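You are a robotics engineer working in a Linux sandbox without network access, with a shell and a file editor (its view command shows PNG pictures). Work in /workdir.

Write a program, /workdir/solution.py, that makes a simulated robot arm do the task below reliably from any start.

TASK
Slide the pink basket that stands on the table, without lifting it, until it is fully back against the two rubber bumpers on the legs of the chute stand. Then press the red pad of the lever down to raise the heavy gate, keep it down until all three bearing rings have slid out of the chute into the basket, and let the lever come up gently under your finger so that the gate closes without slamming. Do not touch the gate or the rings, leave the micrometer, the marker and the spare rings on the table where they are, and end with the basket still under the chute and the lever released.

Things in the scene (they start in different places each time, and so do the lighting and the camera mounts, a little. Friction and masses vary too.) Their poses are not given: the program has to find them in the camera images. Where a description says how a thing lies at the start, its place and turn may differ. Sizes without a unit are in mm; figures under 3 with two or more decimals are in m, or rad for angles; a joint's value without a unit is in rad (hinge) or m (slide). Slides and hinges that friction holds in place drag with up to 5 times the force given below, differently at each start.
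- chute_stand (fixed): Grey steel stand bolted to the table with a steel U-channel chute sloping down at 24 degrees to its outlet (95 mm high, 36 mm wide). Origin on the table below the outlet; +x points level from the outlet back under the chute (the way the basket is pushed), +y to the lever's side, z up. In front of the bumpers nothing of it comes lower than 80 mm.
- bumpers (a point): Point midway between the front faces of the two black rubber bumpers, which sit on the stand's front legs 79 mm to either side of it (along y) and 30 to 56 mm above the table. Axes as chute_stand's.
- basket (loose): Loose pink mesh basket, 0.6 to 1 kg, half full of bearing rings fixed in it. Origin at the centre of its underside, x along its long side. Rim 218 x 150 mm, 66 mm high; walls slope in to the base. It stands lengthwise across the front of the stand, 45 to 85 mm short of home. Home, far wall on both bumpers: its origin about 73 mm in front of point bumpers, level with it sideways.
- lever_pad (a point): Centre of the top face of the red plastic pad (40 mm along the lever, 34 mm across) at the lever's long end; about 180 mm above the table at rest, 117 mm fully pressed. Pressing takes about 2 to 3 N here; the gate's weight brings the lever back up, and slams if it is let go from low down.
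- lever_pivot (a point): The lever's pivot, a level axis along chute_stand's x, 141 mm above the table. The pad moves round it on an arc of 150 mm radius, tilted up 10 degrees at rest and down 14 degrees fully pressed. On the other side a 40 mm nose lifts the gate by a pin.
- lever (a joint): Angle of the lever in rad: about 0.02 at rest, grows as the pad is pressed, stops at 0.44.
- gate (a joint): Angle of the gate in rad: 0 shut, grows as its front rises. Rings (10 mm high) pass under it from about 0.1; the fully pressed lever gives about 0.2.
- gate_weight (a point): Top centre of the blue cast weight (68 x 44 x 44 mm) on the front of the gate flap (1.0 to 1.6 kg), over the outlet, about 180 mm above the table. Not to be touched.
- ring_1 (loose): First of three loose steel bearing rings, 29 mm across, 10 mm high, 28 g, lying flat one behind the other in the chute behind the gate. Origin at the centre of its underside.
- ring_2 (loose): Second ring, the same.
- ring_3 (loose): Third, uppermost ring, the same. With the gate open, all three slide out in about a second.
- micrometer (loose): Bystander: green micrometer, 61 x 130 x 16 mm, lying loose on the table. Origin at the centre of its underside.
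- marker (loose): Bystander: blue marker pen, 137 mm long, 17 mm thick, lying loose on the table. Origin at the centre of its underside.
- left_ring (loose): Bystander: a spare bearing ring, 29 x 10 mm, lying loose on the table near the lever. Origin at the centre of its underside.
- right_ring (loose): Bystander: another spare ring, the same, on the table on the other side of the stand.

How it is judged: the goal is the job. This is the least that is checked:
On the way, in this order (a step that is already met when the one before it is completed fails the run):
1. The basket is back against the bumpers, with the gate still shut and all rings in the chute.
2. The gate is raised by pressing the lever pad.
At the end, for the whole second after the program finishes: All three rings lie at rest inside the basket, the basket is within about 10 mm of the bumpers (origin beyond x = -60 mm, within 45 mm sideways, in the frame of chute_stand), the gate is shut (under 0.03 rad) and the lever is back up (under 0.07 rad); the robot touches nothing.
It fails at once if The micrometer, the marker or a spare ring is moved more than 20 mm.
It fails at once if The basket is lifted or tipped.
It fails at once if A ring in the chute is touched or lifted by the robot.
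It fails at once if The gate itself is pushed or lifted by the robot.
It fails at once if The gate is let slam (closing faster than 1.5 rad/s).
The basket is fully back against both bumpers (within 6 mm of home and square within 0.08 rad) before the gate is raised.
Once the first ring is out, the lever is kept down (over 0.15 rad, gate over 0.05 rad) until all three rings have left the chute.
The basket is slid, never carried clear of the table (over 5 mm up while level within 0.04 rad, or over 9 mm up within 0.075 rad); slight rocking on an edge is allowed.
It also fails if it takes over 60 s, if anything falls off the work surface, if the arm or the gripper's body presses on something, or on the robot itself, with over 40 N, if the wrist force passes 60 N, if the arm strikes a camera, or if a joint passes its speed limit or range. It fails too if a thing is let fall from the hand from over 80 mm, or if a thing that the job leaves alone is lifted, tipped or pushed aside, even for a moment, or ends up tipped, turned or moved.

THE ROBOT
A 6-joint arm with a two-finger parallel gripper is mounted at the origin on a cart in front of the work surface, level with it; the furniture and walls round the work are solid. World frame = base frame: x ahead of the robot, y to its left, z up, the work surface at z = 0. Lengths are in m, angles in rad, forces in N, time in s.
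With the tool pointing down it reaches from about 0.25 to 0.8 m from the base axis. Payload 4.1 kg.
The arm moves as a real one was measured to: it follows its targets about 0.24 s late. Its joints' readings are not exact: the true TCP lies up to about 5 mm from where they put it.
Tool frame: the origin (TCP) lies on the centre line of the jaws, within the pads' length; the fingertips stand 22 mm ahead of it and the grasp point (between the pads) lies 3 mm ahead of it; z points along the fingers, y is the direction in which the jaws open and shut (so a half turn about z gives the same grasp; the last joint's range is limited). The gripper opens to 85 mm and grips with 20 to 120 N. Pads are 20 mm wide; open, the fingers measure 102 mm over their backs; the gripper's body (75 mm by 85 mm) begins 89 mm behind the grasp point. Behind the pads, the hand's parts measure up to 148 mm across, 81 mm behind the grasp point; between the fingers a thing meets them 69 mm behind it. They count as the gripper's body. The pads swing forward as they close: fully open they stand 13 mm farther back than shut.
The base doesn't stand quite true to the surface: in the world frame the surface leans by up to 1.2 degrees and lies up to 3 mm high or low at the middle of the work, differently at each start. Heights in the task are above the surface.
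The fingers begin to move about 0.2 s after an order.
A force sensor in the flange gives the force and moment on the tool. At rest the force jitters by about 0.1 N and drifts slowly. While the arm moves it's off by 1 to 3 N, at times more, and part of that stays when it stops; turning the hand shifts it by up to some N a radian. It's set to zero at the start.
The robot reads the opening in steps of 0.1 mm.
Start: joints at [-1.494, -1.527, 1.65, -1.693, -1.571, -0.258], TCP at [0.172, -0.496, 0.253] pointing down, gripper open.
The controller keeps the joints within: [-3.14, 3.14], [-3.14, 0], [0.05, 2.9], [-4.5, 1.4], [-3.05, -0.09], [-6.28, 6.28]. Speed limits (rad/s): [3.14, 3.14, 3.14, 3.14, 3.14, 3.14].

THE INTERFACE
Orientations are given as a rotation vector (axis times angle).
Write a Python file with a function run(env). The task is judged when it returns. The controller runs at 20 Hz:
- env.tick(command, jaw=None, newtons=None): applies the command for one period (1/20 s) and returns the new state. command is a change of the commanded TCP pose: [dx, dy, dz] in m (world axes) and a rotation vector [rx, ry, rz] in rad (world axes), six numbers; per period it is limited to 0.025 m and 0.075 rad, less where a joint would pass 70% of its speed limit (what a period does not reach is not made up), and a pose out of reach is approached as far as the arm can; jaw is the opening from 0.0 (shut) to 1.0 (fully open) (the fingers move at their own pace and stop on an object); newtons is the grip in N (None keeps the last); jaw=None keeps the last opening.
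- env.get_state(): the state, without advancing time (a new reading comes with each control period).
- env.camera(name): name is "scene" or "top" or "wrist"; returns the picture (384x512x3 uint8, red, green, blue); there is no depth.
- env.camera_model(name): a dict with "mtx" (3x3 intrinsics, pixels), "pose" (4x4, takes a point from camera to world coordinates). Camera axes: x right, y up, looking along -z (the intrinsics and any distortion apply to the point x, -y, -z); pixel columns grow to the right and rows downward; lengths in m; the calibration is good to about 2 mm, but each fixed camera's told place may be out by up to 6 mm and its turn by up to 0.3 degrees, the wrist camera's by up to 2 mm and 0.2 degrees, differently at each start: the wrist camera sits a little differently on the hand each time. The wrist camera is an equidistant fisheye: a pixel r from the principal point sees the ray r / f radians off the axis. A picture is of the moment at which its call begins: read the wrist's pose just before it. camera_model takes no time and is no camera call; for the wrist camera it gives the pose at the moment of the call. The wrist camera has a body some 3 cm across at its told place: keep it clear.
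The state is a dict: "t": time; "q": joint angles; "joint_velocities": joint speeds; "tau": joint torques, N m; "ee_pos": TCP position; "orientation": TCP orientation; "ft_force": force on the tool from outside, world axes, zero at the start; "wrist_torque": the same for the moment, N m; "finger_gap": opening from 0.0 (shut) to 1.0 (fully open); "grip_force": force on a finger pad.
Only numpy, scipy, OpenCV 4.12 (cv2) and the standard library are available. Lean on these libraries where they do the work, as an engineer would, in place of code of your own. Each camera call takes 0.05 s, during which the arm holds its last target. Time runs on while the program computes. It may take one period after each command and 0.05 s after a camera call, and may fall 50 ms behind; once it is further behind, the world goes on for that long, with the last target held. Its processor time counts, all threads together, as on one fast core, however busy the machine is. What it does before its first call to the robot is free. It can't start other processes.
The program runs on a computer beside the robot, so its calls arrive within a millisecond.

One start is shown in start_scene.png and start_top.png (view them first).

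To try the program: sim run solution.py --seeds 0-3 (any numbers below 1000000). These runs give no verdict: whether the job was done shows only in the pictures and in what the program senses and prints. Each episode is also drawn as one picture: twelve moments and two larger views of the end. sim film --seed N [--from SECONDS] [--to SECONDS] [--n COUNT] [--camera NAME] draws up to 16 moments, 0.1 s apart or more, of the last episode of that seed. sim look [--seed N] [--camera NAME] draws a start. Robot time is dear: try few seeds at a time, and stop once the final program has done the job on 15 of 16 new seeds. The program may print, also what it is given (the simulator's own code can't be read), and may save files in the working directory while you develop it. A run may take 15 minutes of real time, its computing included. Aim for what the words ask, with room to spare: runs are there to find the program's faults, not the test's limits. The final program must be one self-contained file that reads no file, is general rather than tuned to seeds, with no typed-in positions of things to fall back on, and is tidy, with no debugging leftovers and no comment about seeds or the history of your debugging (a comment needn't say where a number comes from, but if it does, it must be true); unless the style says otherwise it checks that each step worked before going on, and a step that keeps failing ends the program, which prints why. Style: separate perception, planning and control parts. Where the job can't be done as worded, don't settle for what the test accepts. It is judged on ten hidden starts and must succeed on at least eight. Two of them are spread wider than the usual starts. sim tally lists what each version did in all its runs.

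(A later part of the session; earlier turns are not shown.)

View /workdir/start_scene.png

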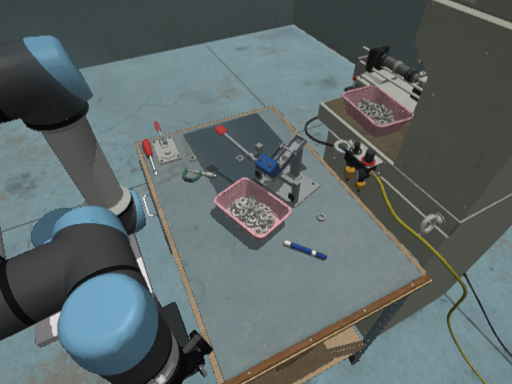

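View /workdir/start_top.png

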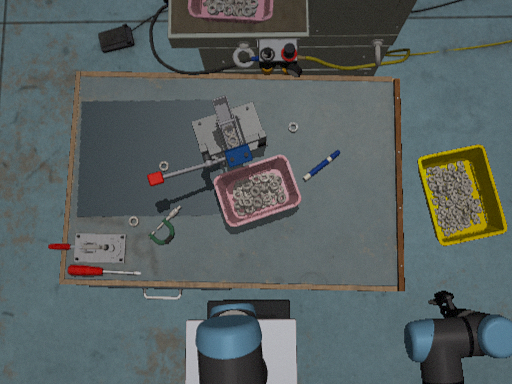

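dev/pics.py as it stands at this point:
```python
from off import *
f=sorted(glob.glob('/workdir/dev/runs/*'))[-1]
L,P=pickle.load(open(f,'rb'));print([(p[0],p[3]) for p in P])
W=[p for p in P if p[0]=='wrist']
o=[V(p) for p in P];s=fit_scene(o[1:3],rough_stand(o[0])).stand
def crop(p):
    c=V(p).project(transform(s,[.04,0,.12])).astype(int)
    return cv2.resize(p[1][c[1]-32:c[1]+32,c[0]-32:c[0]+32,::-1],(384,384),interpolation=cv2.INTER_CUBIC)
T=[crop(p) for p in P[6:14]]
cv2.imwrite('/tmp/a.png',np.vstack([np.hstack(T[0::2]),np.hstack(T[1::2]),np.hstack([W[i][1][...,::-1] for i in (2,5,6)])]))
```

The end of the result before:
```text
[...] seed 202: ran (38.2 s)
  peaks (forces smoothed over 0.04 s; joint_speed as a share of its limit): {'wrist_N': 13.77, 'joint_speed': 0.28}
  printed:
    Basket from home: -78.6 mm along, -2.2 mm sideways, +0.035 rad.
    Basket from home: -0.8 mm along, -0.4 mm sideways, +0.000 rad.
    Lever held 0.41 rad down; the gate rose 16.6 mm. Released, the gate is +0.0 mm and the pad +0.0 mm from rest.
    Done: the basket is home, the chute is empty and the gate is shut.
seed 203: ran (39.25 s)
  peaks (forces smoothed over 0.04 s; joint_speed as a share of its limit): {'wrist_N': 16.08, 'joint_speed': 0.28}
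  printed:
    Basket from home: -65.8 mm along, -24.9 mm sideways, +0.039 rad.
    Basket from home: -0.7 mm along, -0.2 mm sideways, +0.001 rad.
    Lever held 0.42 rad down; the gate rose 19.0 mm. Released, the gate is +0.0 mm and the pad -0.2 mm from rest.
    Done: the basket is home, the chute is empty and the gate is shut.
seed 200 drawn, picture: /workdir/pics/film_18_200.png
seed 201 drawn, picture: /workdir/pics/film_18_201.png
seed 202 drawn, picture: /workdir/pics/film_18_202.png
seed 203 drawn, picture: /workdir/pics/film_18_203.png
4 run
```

```bash
cd /workdir; sim run solution.py --seeds 204-209 | grep -v drawn; sim run solution.py --seeds 210-215 | grep -v drawn
```

```text
seed 204: ran (37.35 s)
  peaks (forces smoothed over 0.04 s; joint_speed as a share of its limit): {'wrist_N': 16.09, 'joint_speed': 0.31}
  printed:
    Basket from home: -64.7 mm along, -15.5 mm sideways, -0.079 rad.
    Basket from home: -0.4 mm along, +0.4 mm sideways, +0.003 rad.
    Lever held 0.41 rad down; the gate rose 17.3 mm. Released, the gate is -0.0 mm and the pad -0.1 mm from rest.
    Done: the basket is home, the chute is empty and the gate is shut.
seed 205: ran (38.65 s)
  peaks (forces smoothed over 0.04 s; joint_speed as a share of its limit): {'wrist_N': 15.17, 'joint_speed': 0.34}
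  printed:
    Basket from home: -67.4 mm along, -11.9 mm sideways, +0.089 rad.
    Basket from home: +0.4 mm along, +0.1 mm sideways, -0.002 rad.
    Lever held 0.41 rad down; the gate rose 18.0 mm. Released, the gate is +0.0 mm and the pad +0.0 mm from rest.
    Done: the basket is home, the chute is empty and the gate is shut.
seed 206: ran (38.2 s)
  peaks (forces smoothed over 0.04 s; joint_speed as a share of its limit): {'wrist_N': 15.77, 'joint_speed': 0.36}
  printed:
    Basket from home: -53.6 mm along, +3.2 mm sideways, -0.084 rad.
    Basket from home: +1.2 mm along, -0.0 mm sideways, +0.004 rad.
    Lever held 0.42 rad down; the gate rose 19.7 mm. Released, the gate is +0.1 mm and the pad -0.2 mm from rest.
    Done: the basket is home, the chute is empty and the gate is shut.
seed 207: ran (39.45 s)
  peaks (forces smoothed over 0.04 s; joint_speed as a share of its limit): {'wrist_N': 14.86, 'joint_speed': 0.33}
  printed:
    Basket from home: -84.0 mm along, +11.3 mm sideways, +0.003 rad.
    Basket from home: -1.2 mm along, -0.5 mm sideways, -0.002 rad.
    Lever held 0.42 rad down; the gate rose 19.5 mm. Released, the gate is +0.2 mm and the pad -0.3 mm from rest.
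    Done: the basket is home, the chute is empty and the gate is shut.
seed 208: ran (38.1 s)
  peaks (forces smoothed over 0.04 s; joint_speed as a share of its limit): {'wrist_N': 14.31, 'joint_speed': 0.31}
  printed:
    Basket from home: -56.1 mm along, -13.7 mm sideways, +0.030 rad.
    Basket from home: -0.4 mm along, -0.3 mm sideways, -0.002 rad.
    Lever held 0.41 rad down; the gate rose 17.5 mm. Released, the gate is -0.0 mm and the pad -0.9 mm from rest.
    Done: the basket is home, the chute is empty and the gate is shut.
seed 209: ran (38.25 s)
  peaks (forces smoothed over 0.04 s; joint_speed as a share of its limit): {'wrist_N': 15.02, 'joint_speed': 0.31}
  printed:
    Basket from home: -57.2 mm along, -20.4 mm sideways, +0.002 rad.
    Basket from home: -1.8 mm along, +0.1 mm sideways, -0.004 rad.
    Lever held 0.43 rad down; the gate rose 18.7 mm. Released, the gate is +0.0 mm and the pad -0.4 mm from rest.
    Done: the basket is home, the chute is empty and the gate is shut.
6 run
seed 210: ran (38.05 s)
  peaks (forces smoothed over 0.04 s; joint_speed as a share of its limit): {'wrist_N': 15.27, 'joint_speed': 0.3}
  printed:
    Basket from home: -57.7 mm along, -6.6 mm sideways, -0.100 rad.
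    Basket from home: -0.5 mm along, +0.1 mm sideways, +0.000 rad.
    Lever held 0.43 rad down; the gate rose 18.6 mm. Released, the gate is -0.2 mm and the pad +0.0 mm from rest.
    Done: the basket is home, the chute is empty and the gate is shut.
seed 211: ran (37.95 s)
  peaks (forces smoothed over 0.04 s; joint_speed as a share of its limit): {'wrist_N': 15.32, 'joint_speed': 0.32}
  printed:
    Basket from home: -56.5 mm along, +23.0 mm sideways, +0.114 rad.
    Basket from home: -0.5 mm along, +0.4 mm sideways, +0.003 rad.
    Lever held 0.41 rad down; the gate rose 18.8 mm. Released, the gate is -0.4 mm and the pad -0.5 mm from rest.
    Done: the basket is home, the chute is empty and the gate is shut.
seed 212: ran (38.45 s)
  peaks (forces smoothed over 0.04 s; joint_speed as a share of its limit): {'wrist_N': 14.3, 'joint_speed': 0.3}
  printed:
    Basket from home: -64.1 mm along, +14.0 mm sideways, +0.109 rad.
    Basket from home: +0.9 mm along, +0.1 mm sideways, -0.003 rad.
    Lever held 0.43 rad down; the gate rose 19.4 mm. Released, the gate is +0.1 mm and the pad -0.0 mm from rest.
    Done: the basket is home, the chute is empty and the gate is shut.
seed 213: ran (38.95 s)
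  peaks (forces smoothed over 0.04 s; joint_speed as a share of its limit): {'wrist_N': 19.13, 'joint_speed': 0.32}
  printed:
    Basket from home: -70.0 mm along, -10.1 mm sideways, +0.102 rad.
    Basket from home: +1.0 mm along, -0.8 mm sideways, +0.001 rad.
    Lever held 0.42 rad down; the gate rose 18.1 mm. Released, the gate is -0.1 mm and the pad -0.1 mm from rest.
    Done: the basket is home, the chute is empty and the gate is shut.
seed 214: ran (38.25 s)
  peaks (forces smoothed over 0.04 s; joint_speed as a share of its limit): {'wrist_N': 16.94, 'joint_speed': 0.27}
  printed:
    Basket from home: -77.8 mm along, -7.9 mm sideways, +0.015 rad.
    Basket from home: +1.3 mm along, +0.1 mm sideways, +0.002 rad.
    Lever held 0.40 rad down; the gate rose 21.8 mm. Released, the gate is +0.0 mm and the pad +0.0 mm from rest.
    Done: the basket is home, the chute is empty and the gate is shut.
seed 215: ran (38.7 s)
  peaks (forces smoothed over 0.04 s; joint_speed as a share of its limit): {'wrist_N': 15.98, 'joint_speed': 0.28}
  printed:
    Basket from home: -81.3 mm along, +11.1 mm sideways, +0.054 rad.
    Basket from home: -2.2 mm along, +0.0 mm sideways, -0.001 rad.
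    Lever held 0.42 rad down; the gate rose 20.6 mm. Released, the gate is +0.0 mm and the pad +0.0 mm from rest.
    Done: the basket is home, the chute is empty and the gate is shut.
6 run
```

```bash
cd /workdir; python3 - <<'E'
import cv2,glob,numpy as np,subprocess
T=[];W=[]
for s in range(200,216):
    im=cv2.imread(glob.glob(f'pics/film_*_{s}.png')[0])
    subprocess.run(['sim','look','--seed',str(s),'--camera','top'],capture_output=True)
    st=cv2.resize(cv2.imread(f'pics/look_{s}.png'),(600,450))
    end=im[675:1125,600:1200]
    t=np.hstack([st[90:330,110:430],end[90:330,110:430]]).copy();cv2.putText(t,str(s),(3,14),0,.5,(0,255,255));T.append(t)
    w=im[675:1005,100:500].copy();cv2.putText(w,str(s),(3,14),0,.5,(0,255,255));W.append(w)
cv2.imwrite('/tmp/a.png',np.vstack([np.hstack(T[i:i+2]) for i in range(0,16,2)]))
cv2.imwrite('/tmp/b.png',np.vstack([np.hstack(W[i:i+4]) for i in range(0,16,4)]))
E
sim tally
```

View /tmp/a.png

View /tmp/b.png

```text
version 1, dev/probe0.py: 1 runs, on seeds 1; peak wrist force 0 N, highest fall 0 mm, largest shift of a thing to be left alone 0 mm
version 2, dev/probe1.py: 2 runs, on seeds 1-2; peak wrist force 1 N, highest fall 0 mm, largest shift of a thing to be left alone 0 mm
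version 3, dev/wrap.py: 10 runs, on seeds 1-2,17,32,39,100-103; peak wrist force 17 N, highest fall 43 mm, largest shift of a thing to be left alone 0 mm
version 4, dev/wrap2.py: 1 runs, on seeds 104; peak wrist force 14 N, highest fall 28 mm, largest shift of a thing to be left alone 0 mm
version 5, solution.py as it stands: 16 runs, on seeds 200-215; peak wrist force 19 N, highest fall 46 mm, largest shift of a thing to be left alone 0 mm
[ WARN:0@0.764] global loadsave.cpp:275 findDecoder imread_('pics/look_200.png'): can't open/read file: check file path/integrity
Traceback (most recent call last):
  File "<stdin>", line 6, in <module>
cv2.error: OpenCV(4.12.0) /io/opencv/modules/imgproc/src/resize.cpp:4208: error: (-215:Assertion failed) !ssize.empty() in function 'resize'
```

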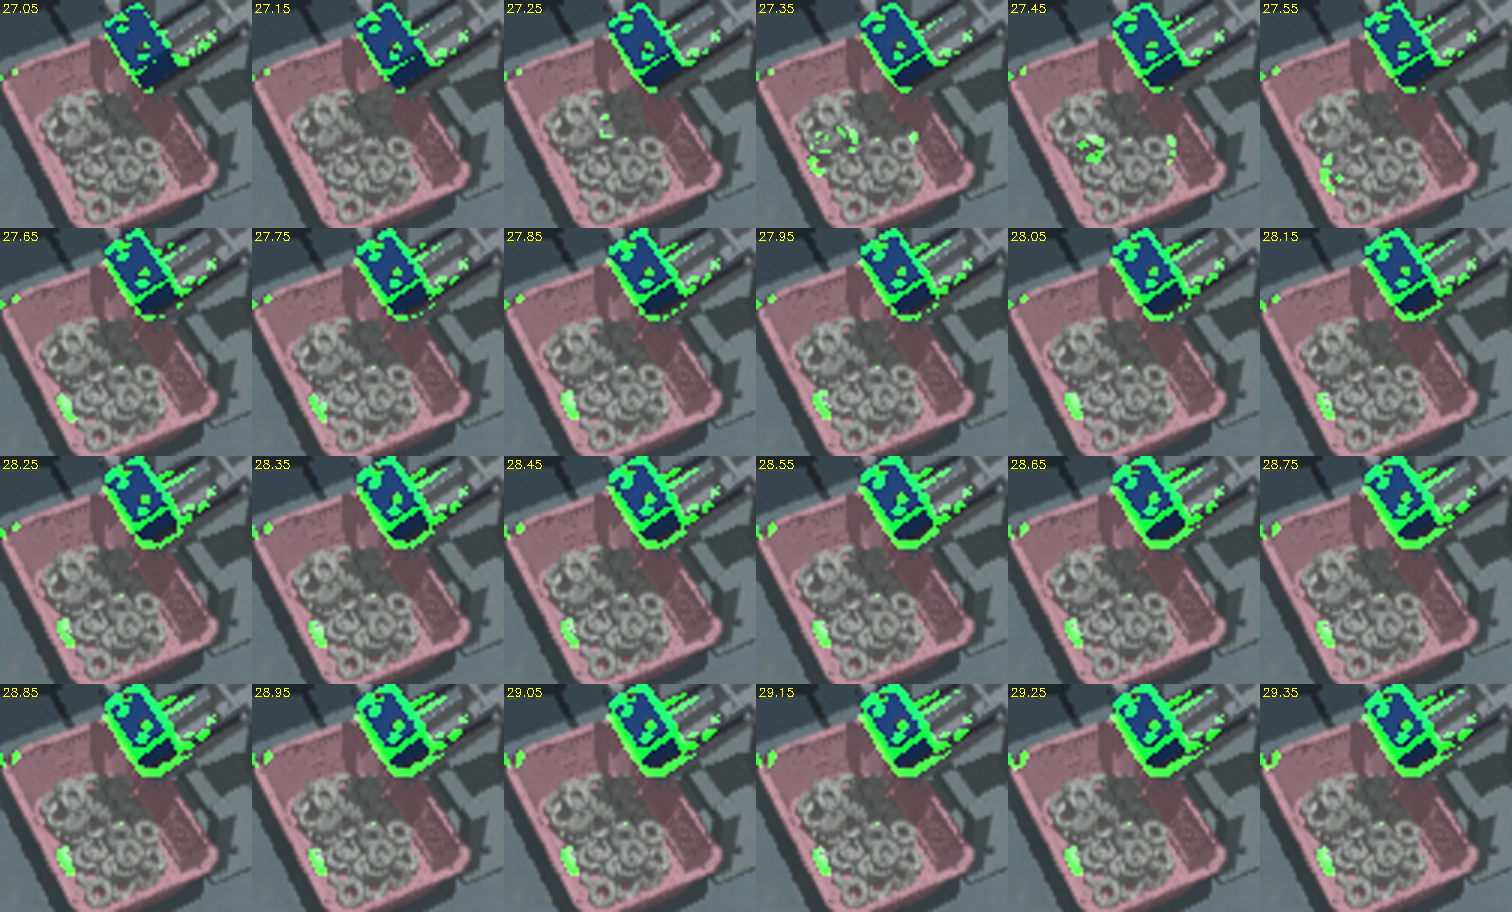

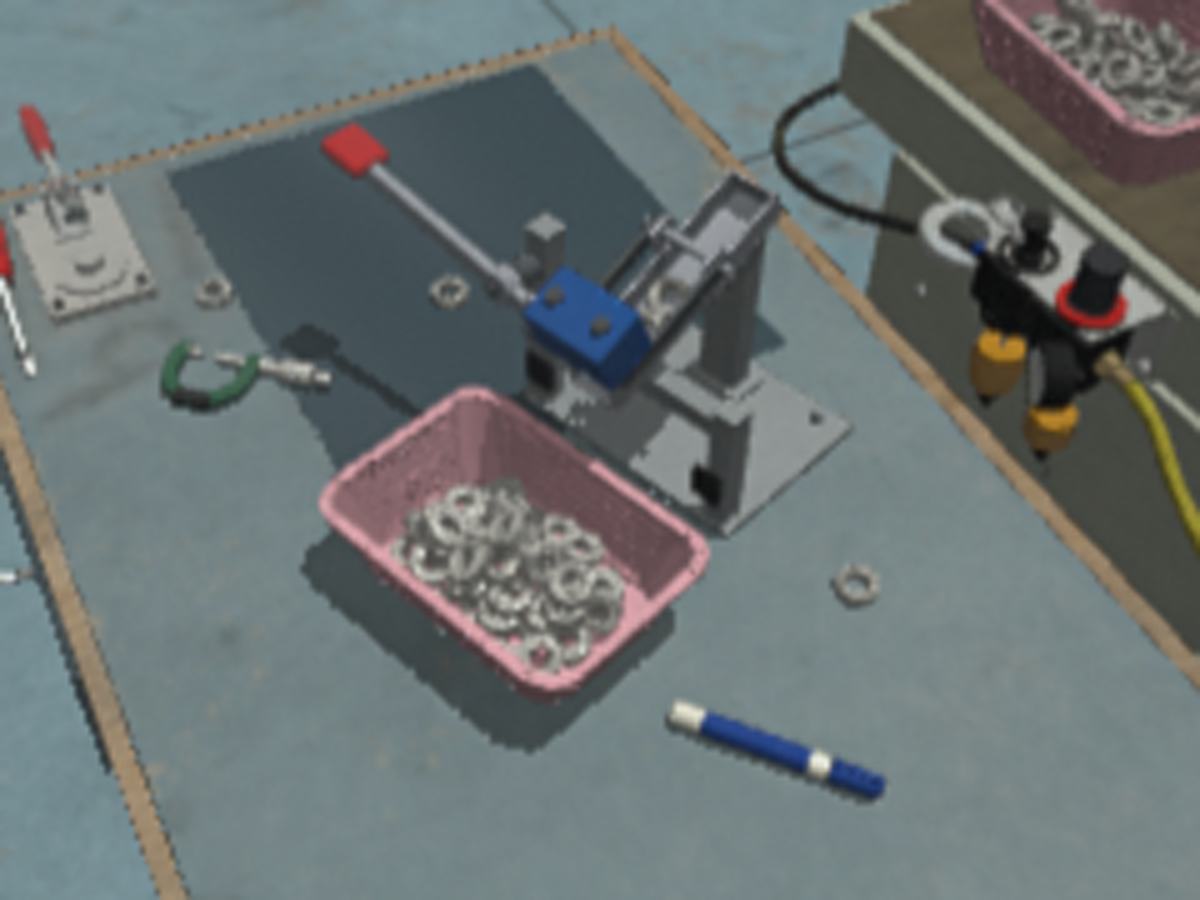

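```bash
cd /workdir; python3 - <<'E'
import cv2,glob,numpy as np
T=[];W=[]
for s in range(200,216):
    im=cv2.imread(glob.glob(f'pics/film_*_{s}.png')[0])
    t=im[675:1125,600:1200][70:350,70:480].copy();cv2.putText(t,str(s),(3,14),0,.5,(0,255,255));T.append(t)
    w=im[675:1005,110:520].copy();cv2.putText(w,str(s),(3,14),0,.5,(0,255,255));W.append(w)
for n,X in (('e1',T),('e2',W)): cv2.imwrite(f'/tmp/{n}.png',np.vstack([np.hstack(X[i:i+4]) for i in range(0,16,4)]))
E
```

View /tmp/e1.png

View /tmp/e2.png

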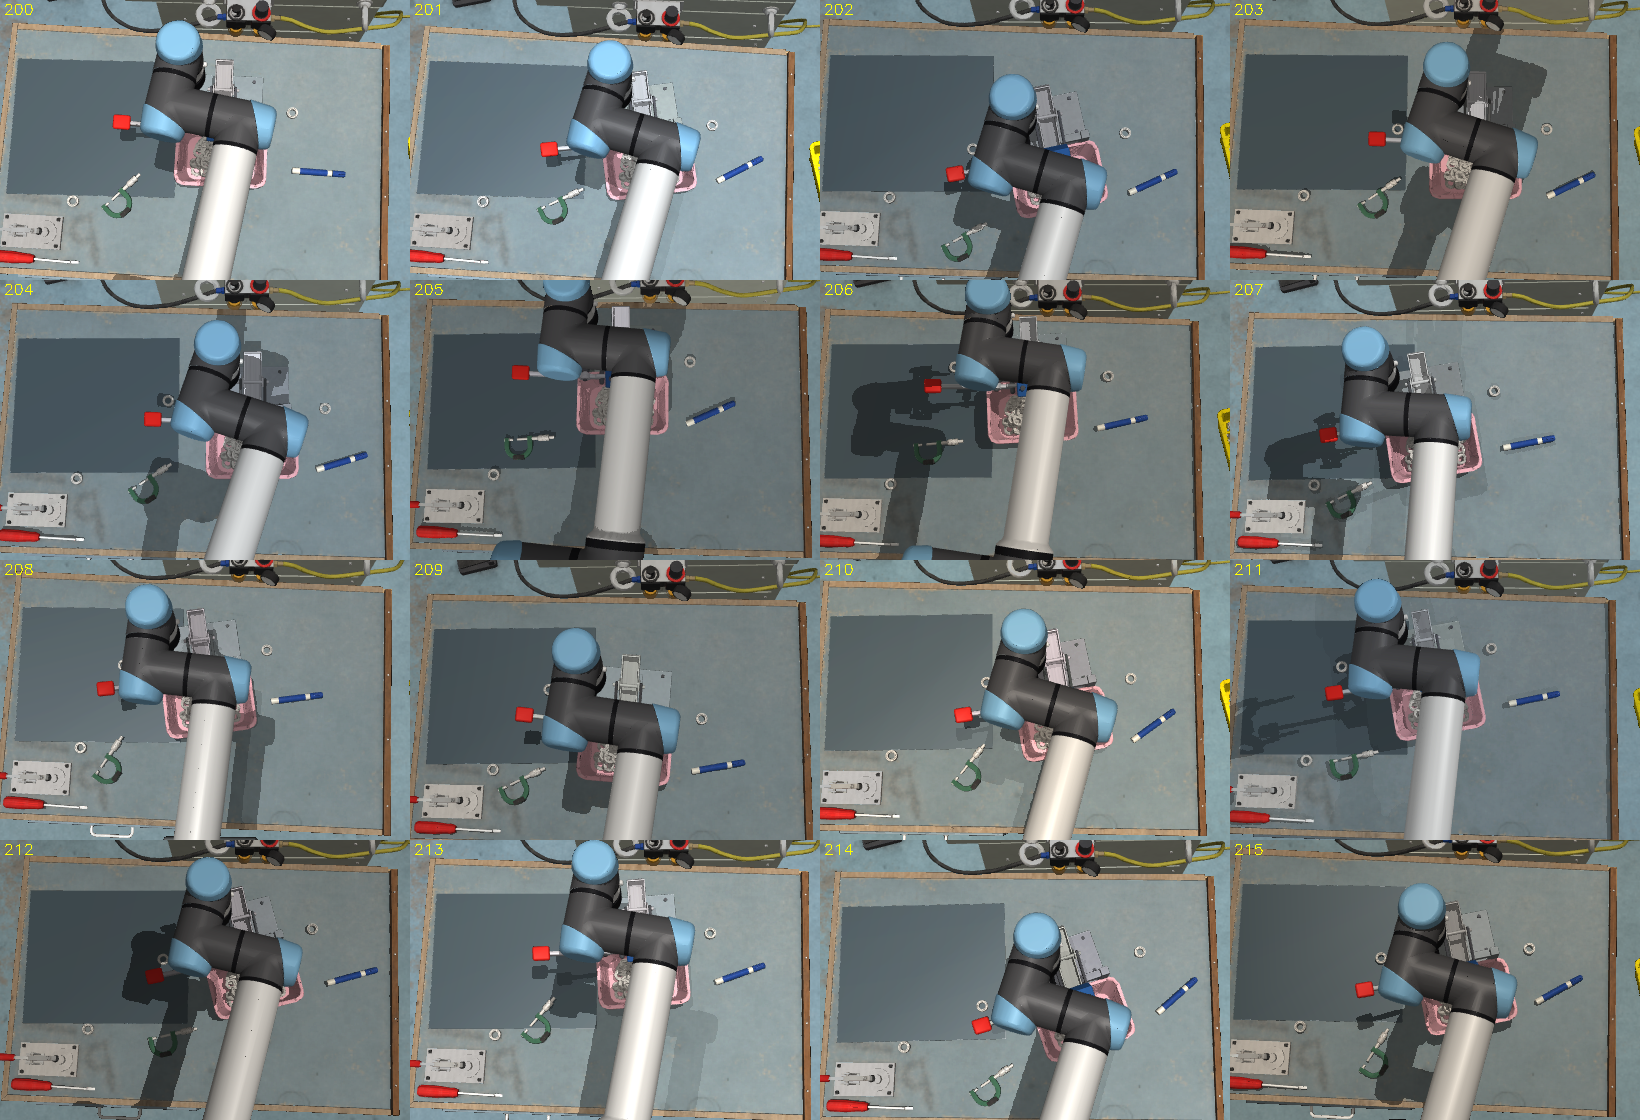

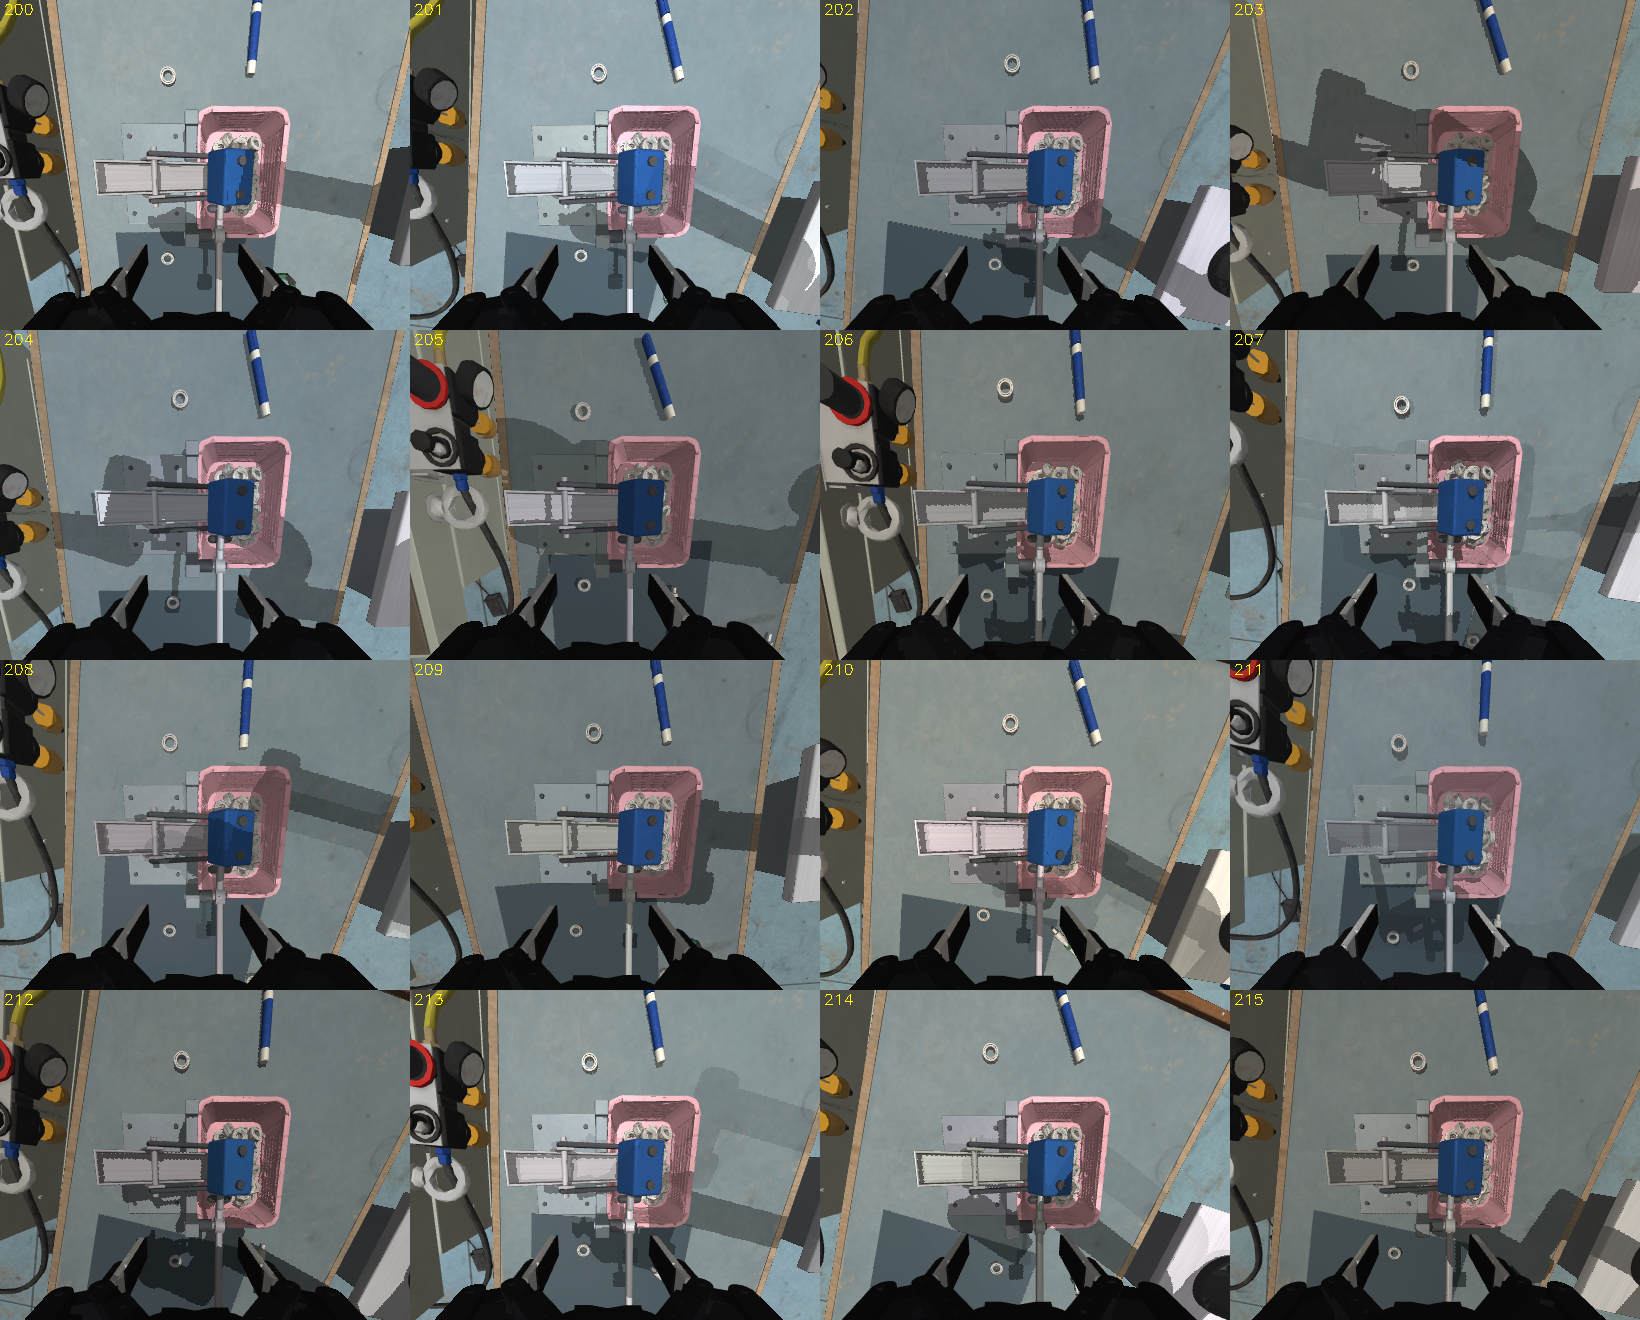

